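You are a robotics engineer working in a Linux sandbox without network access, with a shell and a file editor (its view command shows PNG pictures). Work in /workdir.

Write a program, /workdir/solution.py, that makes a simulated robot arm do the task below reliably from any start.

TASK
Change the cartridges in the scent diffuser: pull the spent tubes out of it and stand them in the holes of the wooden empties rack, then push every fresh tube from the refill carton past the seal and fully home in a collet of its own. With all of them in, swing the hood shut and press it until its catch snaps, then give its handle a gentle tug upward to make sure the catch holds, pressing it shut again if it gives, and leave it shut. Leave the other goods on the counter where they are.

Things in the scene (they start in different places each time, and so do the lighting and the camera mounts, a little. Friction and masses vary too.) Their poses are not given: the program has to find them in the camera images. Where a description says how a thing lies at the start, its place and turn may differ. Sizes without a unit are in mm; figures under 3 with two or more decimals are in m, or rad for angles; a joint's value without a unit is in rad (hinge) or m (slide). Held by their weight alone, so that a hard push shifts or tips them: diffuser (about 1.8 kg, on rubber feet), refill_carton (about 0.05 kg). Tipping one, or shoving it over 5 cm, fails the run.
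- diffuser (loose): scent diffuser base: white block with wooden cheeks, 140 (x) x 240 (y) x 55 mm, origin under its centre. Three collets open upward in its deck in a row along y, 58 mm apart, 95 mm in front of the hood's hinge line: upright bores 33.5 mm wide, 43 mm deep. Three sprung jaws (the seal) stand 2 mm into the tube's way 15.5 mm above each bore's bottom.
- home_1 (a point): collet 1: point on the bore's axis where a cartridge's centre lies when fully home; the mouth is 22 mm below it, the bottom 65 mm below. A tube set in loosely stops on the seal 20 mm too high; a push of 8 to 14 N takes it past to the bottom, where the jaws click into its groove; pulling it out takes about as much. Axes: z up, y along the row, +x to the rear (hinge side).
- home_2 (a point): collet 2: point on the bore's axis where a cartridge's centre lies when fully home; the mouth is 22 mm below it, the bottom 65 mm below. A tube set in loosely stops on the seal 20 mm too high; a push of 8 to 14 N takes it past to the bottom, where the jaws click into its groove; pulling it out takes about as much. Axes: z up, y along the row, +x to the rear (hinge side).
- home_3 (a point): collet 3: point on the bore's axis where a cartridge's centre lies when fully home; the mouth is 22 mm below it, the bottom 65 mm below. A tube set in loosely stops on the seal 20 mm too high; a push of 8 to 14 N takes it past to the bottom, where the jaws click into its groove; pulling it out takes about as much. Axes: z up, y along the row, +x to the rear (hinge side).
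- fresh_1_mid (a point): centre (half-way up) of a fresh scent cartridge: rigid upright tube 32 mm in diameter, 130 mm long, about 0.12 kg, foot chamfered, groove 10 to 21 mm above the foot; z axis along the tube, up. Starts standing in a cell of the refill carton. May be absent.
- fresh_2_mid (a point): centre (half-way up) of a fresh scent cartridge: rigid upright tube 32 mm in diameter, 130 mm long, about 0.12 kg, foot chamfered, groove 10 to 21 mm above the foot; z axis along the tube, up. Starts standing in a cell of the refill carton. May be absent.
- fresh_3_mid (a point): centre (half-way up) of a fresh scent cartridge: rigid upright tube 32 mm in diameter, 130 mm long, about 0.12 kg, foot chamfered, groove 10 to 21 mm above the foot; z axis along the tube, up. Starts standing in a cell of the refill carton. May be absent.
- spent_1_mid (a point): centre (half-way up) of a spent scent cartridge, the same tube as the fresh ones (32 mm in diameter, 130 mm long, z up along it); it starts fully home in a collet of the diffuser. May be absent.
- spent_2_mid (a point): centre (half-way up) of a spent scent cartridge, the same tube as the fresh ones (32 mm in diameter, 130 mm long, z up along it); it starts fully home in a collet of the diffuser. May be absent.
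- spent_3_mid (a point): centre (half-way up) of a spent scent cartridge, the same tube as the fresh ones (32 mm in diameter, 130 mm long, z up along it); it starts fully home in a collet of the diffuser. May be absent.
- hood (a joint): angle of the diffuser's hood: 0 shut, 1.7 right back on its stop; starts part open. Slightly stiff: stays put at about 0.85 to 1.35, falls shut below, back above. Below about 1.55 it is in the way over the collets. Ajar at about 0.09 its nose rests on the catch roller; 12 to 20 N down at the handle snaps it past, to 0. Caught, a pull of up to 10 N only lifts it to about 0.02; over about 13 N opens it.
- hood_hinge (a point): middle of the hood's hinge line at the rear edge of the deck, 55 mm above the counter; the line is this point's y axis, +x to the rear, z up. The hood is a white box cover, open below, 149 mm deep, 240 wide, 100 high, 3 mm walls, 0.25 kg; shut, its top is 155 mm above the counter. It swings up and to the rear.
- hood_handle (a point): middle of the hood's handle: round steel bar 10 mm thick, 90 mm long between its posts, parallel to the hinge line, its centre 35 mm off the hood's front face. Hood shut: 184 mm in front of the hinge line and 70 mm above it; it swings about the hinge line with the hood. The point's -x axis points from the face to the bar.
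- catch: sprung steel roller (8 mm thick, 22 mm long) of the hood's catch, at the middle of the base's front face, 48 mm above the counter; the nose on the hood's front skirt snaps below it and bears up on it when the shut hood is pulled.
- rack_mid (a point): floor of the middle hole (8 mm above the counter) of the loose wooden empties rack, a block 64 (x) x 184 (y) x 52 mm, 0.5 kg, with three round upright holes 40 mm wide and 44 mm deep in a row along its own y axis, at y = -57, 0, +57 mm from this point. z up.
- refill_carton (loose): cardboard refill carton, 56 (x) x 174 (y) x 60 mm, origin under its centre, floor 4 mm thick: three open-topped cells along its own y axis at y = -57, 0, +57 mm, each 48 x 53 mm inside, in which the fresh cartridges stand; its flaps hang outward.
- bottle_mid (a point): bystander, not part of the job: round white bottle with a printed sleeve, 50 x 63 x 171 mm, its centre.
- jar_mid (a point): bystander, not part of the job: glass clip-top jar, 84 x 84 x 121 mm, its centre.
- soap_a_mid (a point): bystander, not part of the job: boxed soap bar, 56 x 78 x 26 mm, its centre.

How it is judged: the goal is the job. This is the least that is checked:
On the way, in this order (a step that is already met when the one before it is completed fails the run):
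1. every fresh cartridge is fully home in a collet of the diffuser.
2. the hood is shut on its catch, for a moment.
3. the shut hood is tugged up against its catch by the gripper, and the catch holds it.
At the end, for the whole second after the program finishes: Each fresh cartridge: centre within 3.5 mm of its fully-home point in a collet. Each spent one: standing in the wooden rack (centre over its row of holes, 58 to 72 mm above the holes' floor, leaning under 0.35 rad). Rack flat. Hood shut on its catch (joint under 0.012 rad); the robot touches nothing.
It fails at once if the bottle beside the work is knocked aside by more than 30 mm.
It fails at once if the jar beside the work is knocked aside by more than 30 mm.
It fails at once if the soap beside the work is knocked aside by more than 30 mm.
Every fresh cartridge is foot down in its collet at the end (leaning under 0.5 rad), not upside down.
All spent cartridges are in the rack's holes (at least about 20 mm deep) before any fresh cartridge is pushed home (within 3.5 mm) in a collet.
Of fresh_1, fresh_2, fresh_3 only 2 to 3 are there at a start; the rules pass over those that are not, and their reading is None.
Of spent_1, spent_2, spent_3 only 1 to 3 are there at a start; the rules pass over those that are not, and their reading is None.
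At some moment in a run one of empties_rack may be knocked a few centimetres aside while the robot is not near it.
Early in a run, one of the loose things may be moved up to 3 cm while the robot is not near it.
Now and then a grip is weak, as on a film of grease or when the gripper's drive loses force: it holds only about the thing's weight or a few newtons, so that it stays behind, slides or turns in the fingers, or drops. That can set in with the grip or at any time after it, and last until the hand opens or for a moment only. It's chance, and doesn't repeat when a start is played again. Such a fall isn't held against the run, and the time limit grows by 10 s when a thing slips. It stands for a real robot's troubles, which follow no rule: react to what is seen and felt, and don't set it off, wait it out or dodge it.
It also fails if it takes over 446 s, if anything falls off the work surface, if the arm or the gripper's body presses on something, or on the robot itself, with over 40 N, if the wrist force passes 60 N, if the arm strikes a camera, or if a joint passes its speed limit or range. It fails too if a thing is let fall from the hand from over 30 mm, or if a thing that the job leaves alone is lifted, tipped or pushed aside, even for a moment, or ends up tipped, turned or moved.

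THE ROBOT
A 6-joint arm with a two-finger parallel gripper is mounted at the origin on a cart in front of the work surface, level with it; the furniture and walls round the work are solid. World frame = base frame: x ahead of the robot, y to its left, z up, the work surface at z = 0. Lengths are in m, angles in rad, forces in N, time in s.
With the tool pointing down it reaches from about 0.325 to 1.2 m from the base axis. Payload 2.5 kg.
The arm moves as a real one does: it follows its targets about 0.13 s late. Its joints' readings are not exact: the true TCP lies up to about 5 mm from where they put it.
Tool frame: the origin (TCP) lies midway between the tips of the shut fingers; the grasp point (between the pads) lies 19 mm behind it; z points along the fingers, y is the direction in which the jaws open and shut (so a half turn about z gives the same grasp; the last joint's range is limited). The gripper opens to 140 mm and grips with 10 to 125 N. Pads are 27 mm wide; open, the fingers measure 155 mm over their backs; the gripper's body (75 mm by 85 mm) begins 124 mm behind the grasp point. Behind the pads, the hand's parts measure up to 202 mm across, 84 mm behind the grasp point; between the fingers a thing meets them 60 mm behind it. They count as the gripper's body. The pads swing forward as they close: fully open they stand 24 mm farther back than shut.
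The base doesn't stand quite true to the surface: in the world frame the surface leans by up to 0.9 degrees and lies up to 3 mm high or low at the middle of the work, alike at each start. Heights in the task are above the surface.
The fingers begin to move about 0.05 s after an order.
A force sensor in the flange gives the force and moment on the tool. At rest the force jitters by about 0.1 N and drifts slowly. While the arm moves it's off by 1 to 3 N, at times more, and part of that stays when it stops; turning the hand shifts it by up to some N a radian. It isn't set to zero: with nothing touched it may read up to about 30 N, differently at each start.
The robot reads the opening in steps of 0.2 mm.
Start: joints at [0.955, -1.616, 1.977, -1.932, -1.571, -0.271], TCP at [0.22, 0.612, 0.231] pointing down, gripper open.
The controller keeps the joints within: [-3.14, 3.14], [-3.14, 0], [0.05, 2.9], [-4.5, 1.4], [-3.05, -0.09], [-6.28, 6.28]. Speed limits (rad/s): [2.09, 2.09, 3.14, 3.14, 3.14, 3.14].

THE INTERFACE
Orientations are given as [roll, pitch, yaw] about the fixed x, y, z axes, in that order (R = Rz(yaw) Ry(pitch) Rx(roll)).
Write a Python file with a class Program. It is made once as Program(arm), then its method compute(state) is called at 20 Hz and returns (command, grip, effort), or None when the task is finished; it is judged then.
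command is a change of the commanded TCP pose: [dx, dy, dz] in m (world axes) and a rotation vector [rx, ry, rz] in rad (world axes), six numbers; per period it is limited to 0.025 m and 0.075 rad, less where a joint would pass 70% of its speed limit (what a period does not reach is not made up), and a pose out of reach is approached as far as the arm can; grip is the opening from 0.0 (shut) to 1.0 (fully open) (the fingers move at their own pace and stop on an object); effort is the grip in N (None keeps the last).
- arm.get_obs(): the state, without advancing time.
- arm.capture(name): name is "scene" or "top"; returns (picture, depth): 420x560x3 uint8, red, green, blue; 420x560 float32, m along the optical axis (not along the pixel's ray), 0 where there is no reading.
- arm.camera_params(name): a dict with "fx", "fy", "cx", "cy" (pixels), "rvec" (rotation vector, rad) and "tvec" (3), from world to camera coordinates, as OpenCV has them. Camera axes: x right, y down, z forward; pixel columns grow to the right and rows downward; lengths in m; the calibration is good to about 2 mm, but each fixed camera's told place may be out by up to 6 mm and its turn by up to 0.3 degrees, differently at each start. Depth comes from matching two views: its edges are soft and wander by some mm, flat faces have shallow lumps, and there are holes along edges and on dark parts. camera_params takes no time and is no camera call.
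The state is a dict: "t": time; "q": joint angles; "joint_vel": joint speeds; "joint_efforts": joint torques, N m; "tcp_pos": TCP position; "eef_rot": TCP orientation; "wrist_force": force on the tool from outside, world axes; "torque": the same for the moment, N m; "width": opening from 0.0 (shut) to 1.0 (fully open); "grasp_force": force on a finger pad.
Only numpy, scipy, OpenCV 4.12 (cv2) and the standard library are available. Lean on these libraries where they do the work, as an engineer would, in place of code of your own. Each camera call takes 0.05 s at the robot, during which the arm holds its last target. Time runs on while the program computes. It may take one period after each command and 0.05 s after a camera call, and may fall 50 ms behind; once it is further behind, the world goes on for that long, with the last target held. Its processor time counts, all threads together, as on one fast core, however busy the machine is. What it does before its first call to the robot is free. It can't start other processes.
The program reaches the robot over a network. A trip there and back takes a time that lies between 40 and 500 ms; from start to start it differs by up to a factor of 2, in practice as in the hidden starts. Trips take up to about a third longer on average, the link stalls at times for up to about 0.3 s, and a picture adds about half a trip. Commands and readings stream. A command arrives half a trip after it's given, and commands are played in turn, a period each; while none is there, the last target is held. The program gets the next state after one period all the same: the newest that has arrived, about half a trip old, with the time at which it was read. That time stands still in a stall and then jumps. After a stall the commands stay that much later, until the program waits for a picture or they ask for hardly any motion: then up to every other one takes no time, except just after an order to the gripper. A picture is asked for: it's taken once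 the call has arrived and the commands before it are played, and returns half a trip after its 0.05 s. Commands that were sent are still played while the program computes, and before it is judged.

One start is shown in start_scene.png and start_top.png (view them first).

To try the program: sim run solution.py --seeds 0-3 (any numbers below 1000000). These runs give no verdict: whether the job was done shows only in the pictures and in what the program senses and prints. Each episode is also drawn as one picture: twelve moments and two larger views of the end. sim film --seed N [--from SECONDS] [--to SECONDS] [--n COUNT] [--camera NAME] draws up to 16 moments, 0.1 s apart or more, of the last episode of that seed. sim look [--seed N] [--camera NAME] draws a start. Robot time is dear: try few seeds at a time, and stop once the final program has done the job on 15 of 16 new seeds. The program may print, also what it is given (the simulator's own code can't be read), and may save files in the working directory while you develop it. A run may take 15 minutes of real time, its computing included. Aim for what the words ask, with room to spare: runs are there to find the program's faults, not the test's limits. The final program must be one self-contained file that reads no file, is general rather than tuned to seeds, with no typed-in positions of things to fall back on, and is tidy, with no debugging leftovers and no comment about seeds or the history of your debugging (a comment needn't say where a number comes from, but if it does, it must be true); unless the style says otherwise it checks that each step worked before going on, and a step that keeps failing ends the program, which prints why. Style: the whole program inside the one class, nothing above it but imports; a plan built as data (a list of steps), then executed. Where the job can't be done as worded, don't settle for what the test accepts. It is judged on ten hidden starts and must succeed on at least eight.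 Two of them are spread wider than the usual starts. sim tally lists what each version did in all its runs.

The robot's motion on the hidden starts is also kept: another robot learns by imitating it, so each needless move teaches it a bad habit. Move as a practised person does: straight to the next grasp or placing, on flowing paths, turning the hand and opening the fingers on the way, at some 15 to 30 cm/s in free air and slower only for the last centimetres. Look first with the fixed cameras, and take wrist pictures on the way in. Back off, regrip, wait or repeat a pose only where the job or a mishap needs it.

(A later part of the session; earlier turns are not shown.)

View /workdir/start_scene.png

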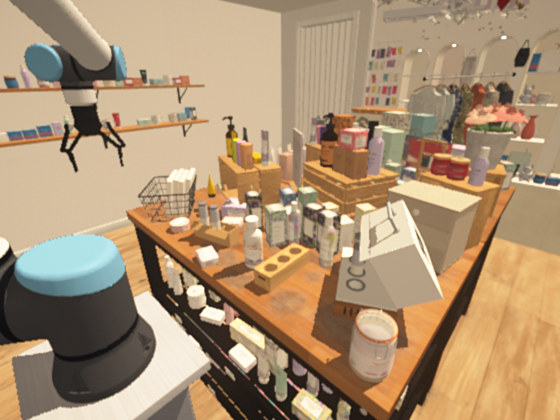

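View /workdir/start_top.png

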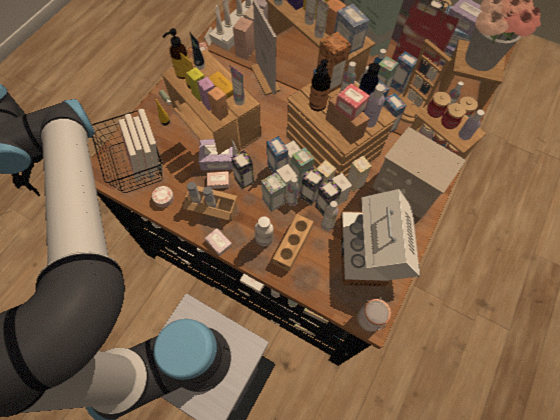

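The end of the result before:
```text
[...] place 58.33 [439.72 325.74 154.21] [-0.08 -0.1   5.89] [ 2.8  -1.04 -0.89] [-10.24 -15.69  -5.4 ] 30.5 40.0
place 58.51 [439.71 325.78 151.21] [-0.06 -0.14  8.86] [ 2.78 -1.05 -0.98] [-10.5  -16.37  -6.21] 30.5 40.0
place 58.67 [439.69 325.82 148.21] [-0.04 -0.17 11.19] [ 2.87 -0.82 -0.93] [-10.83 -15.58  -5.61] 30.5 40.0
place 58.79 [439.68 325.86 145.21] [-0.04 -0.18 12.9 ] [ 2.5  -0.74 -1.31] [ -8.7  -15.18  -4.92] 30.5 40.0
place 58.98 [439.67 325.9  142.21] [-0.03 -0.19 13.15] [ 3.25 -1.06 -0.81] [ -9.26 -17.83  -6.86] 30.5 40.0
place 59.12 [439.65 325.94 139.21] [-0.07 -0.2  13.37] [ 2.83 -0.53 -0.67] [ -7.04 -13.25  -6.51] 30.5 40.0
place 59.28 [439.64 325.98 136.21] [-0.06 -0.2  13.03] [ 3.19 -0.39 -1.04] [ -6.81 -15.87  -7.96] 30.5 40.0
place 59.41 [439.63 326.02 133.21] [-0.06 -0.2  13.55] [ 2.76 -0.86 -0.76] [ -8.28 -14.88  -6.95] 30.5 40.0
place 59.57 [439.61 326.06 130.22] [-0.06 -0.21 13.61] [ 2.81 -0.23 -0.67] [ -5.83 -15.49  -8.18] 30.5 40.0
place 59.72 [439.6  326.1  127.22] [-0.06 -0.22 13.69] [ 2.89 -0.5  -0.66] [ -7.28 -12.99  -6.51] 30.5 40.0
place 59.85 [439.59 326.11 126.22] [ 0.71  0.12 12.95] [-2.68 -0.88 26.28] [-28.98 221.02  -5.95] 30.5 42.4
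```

View /workdir/pics/d.png

View /workdir/pics/e.png

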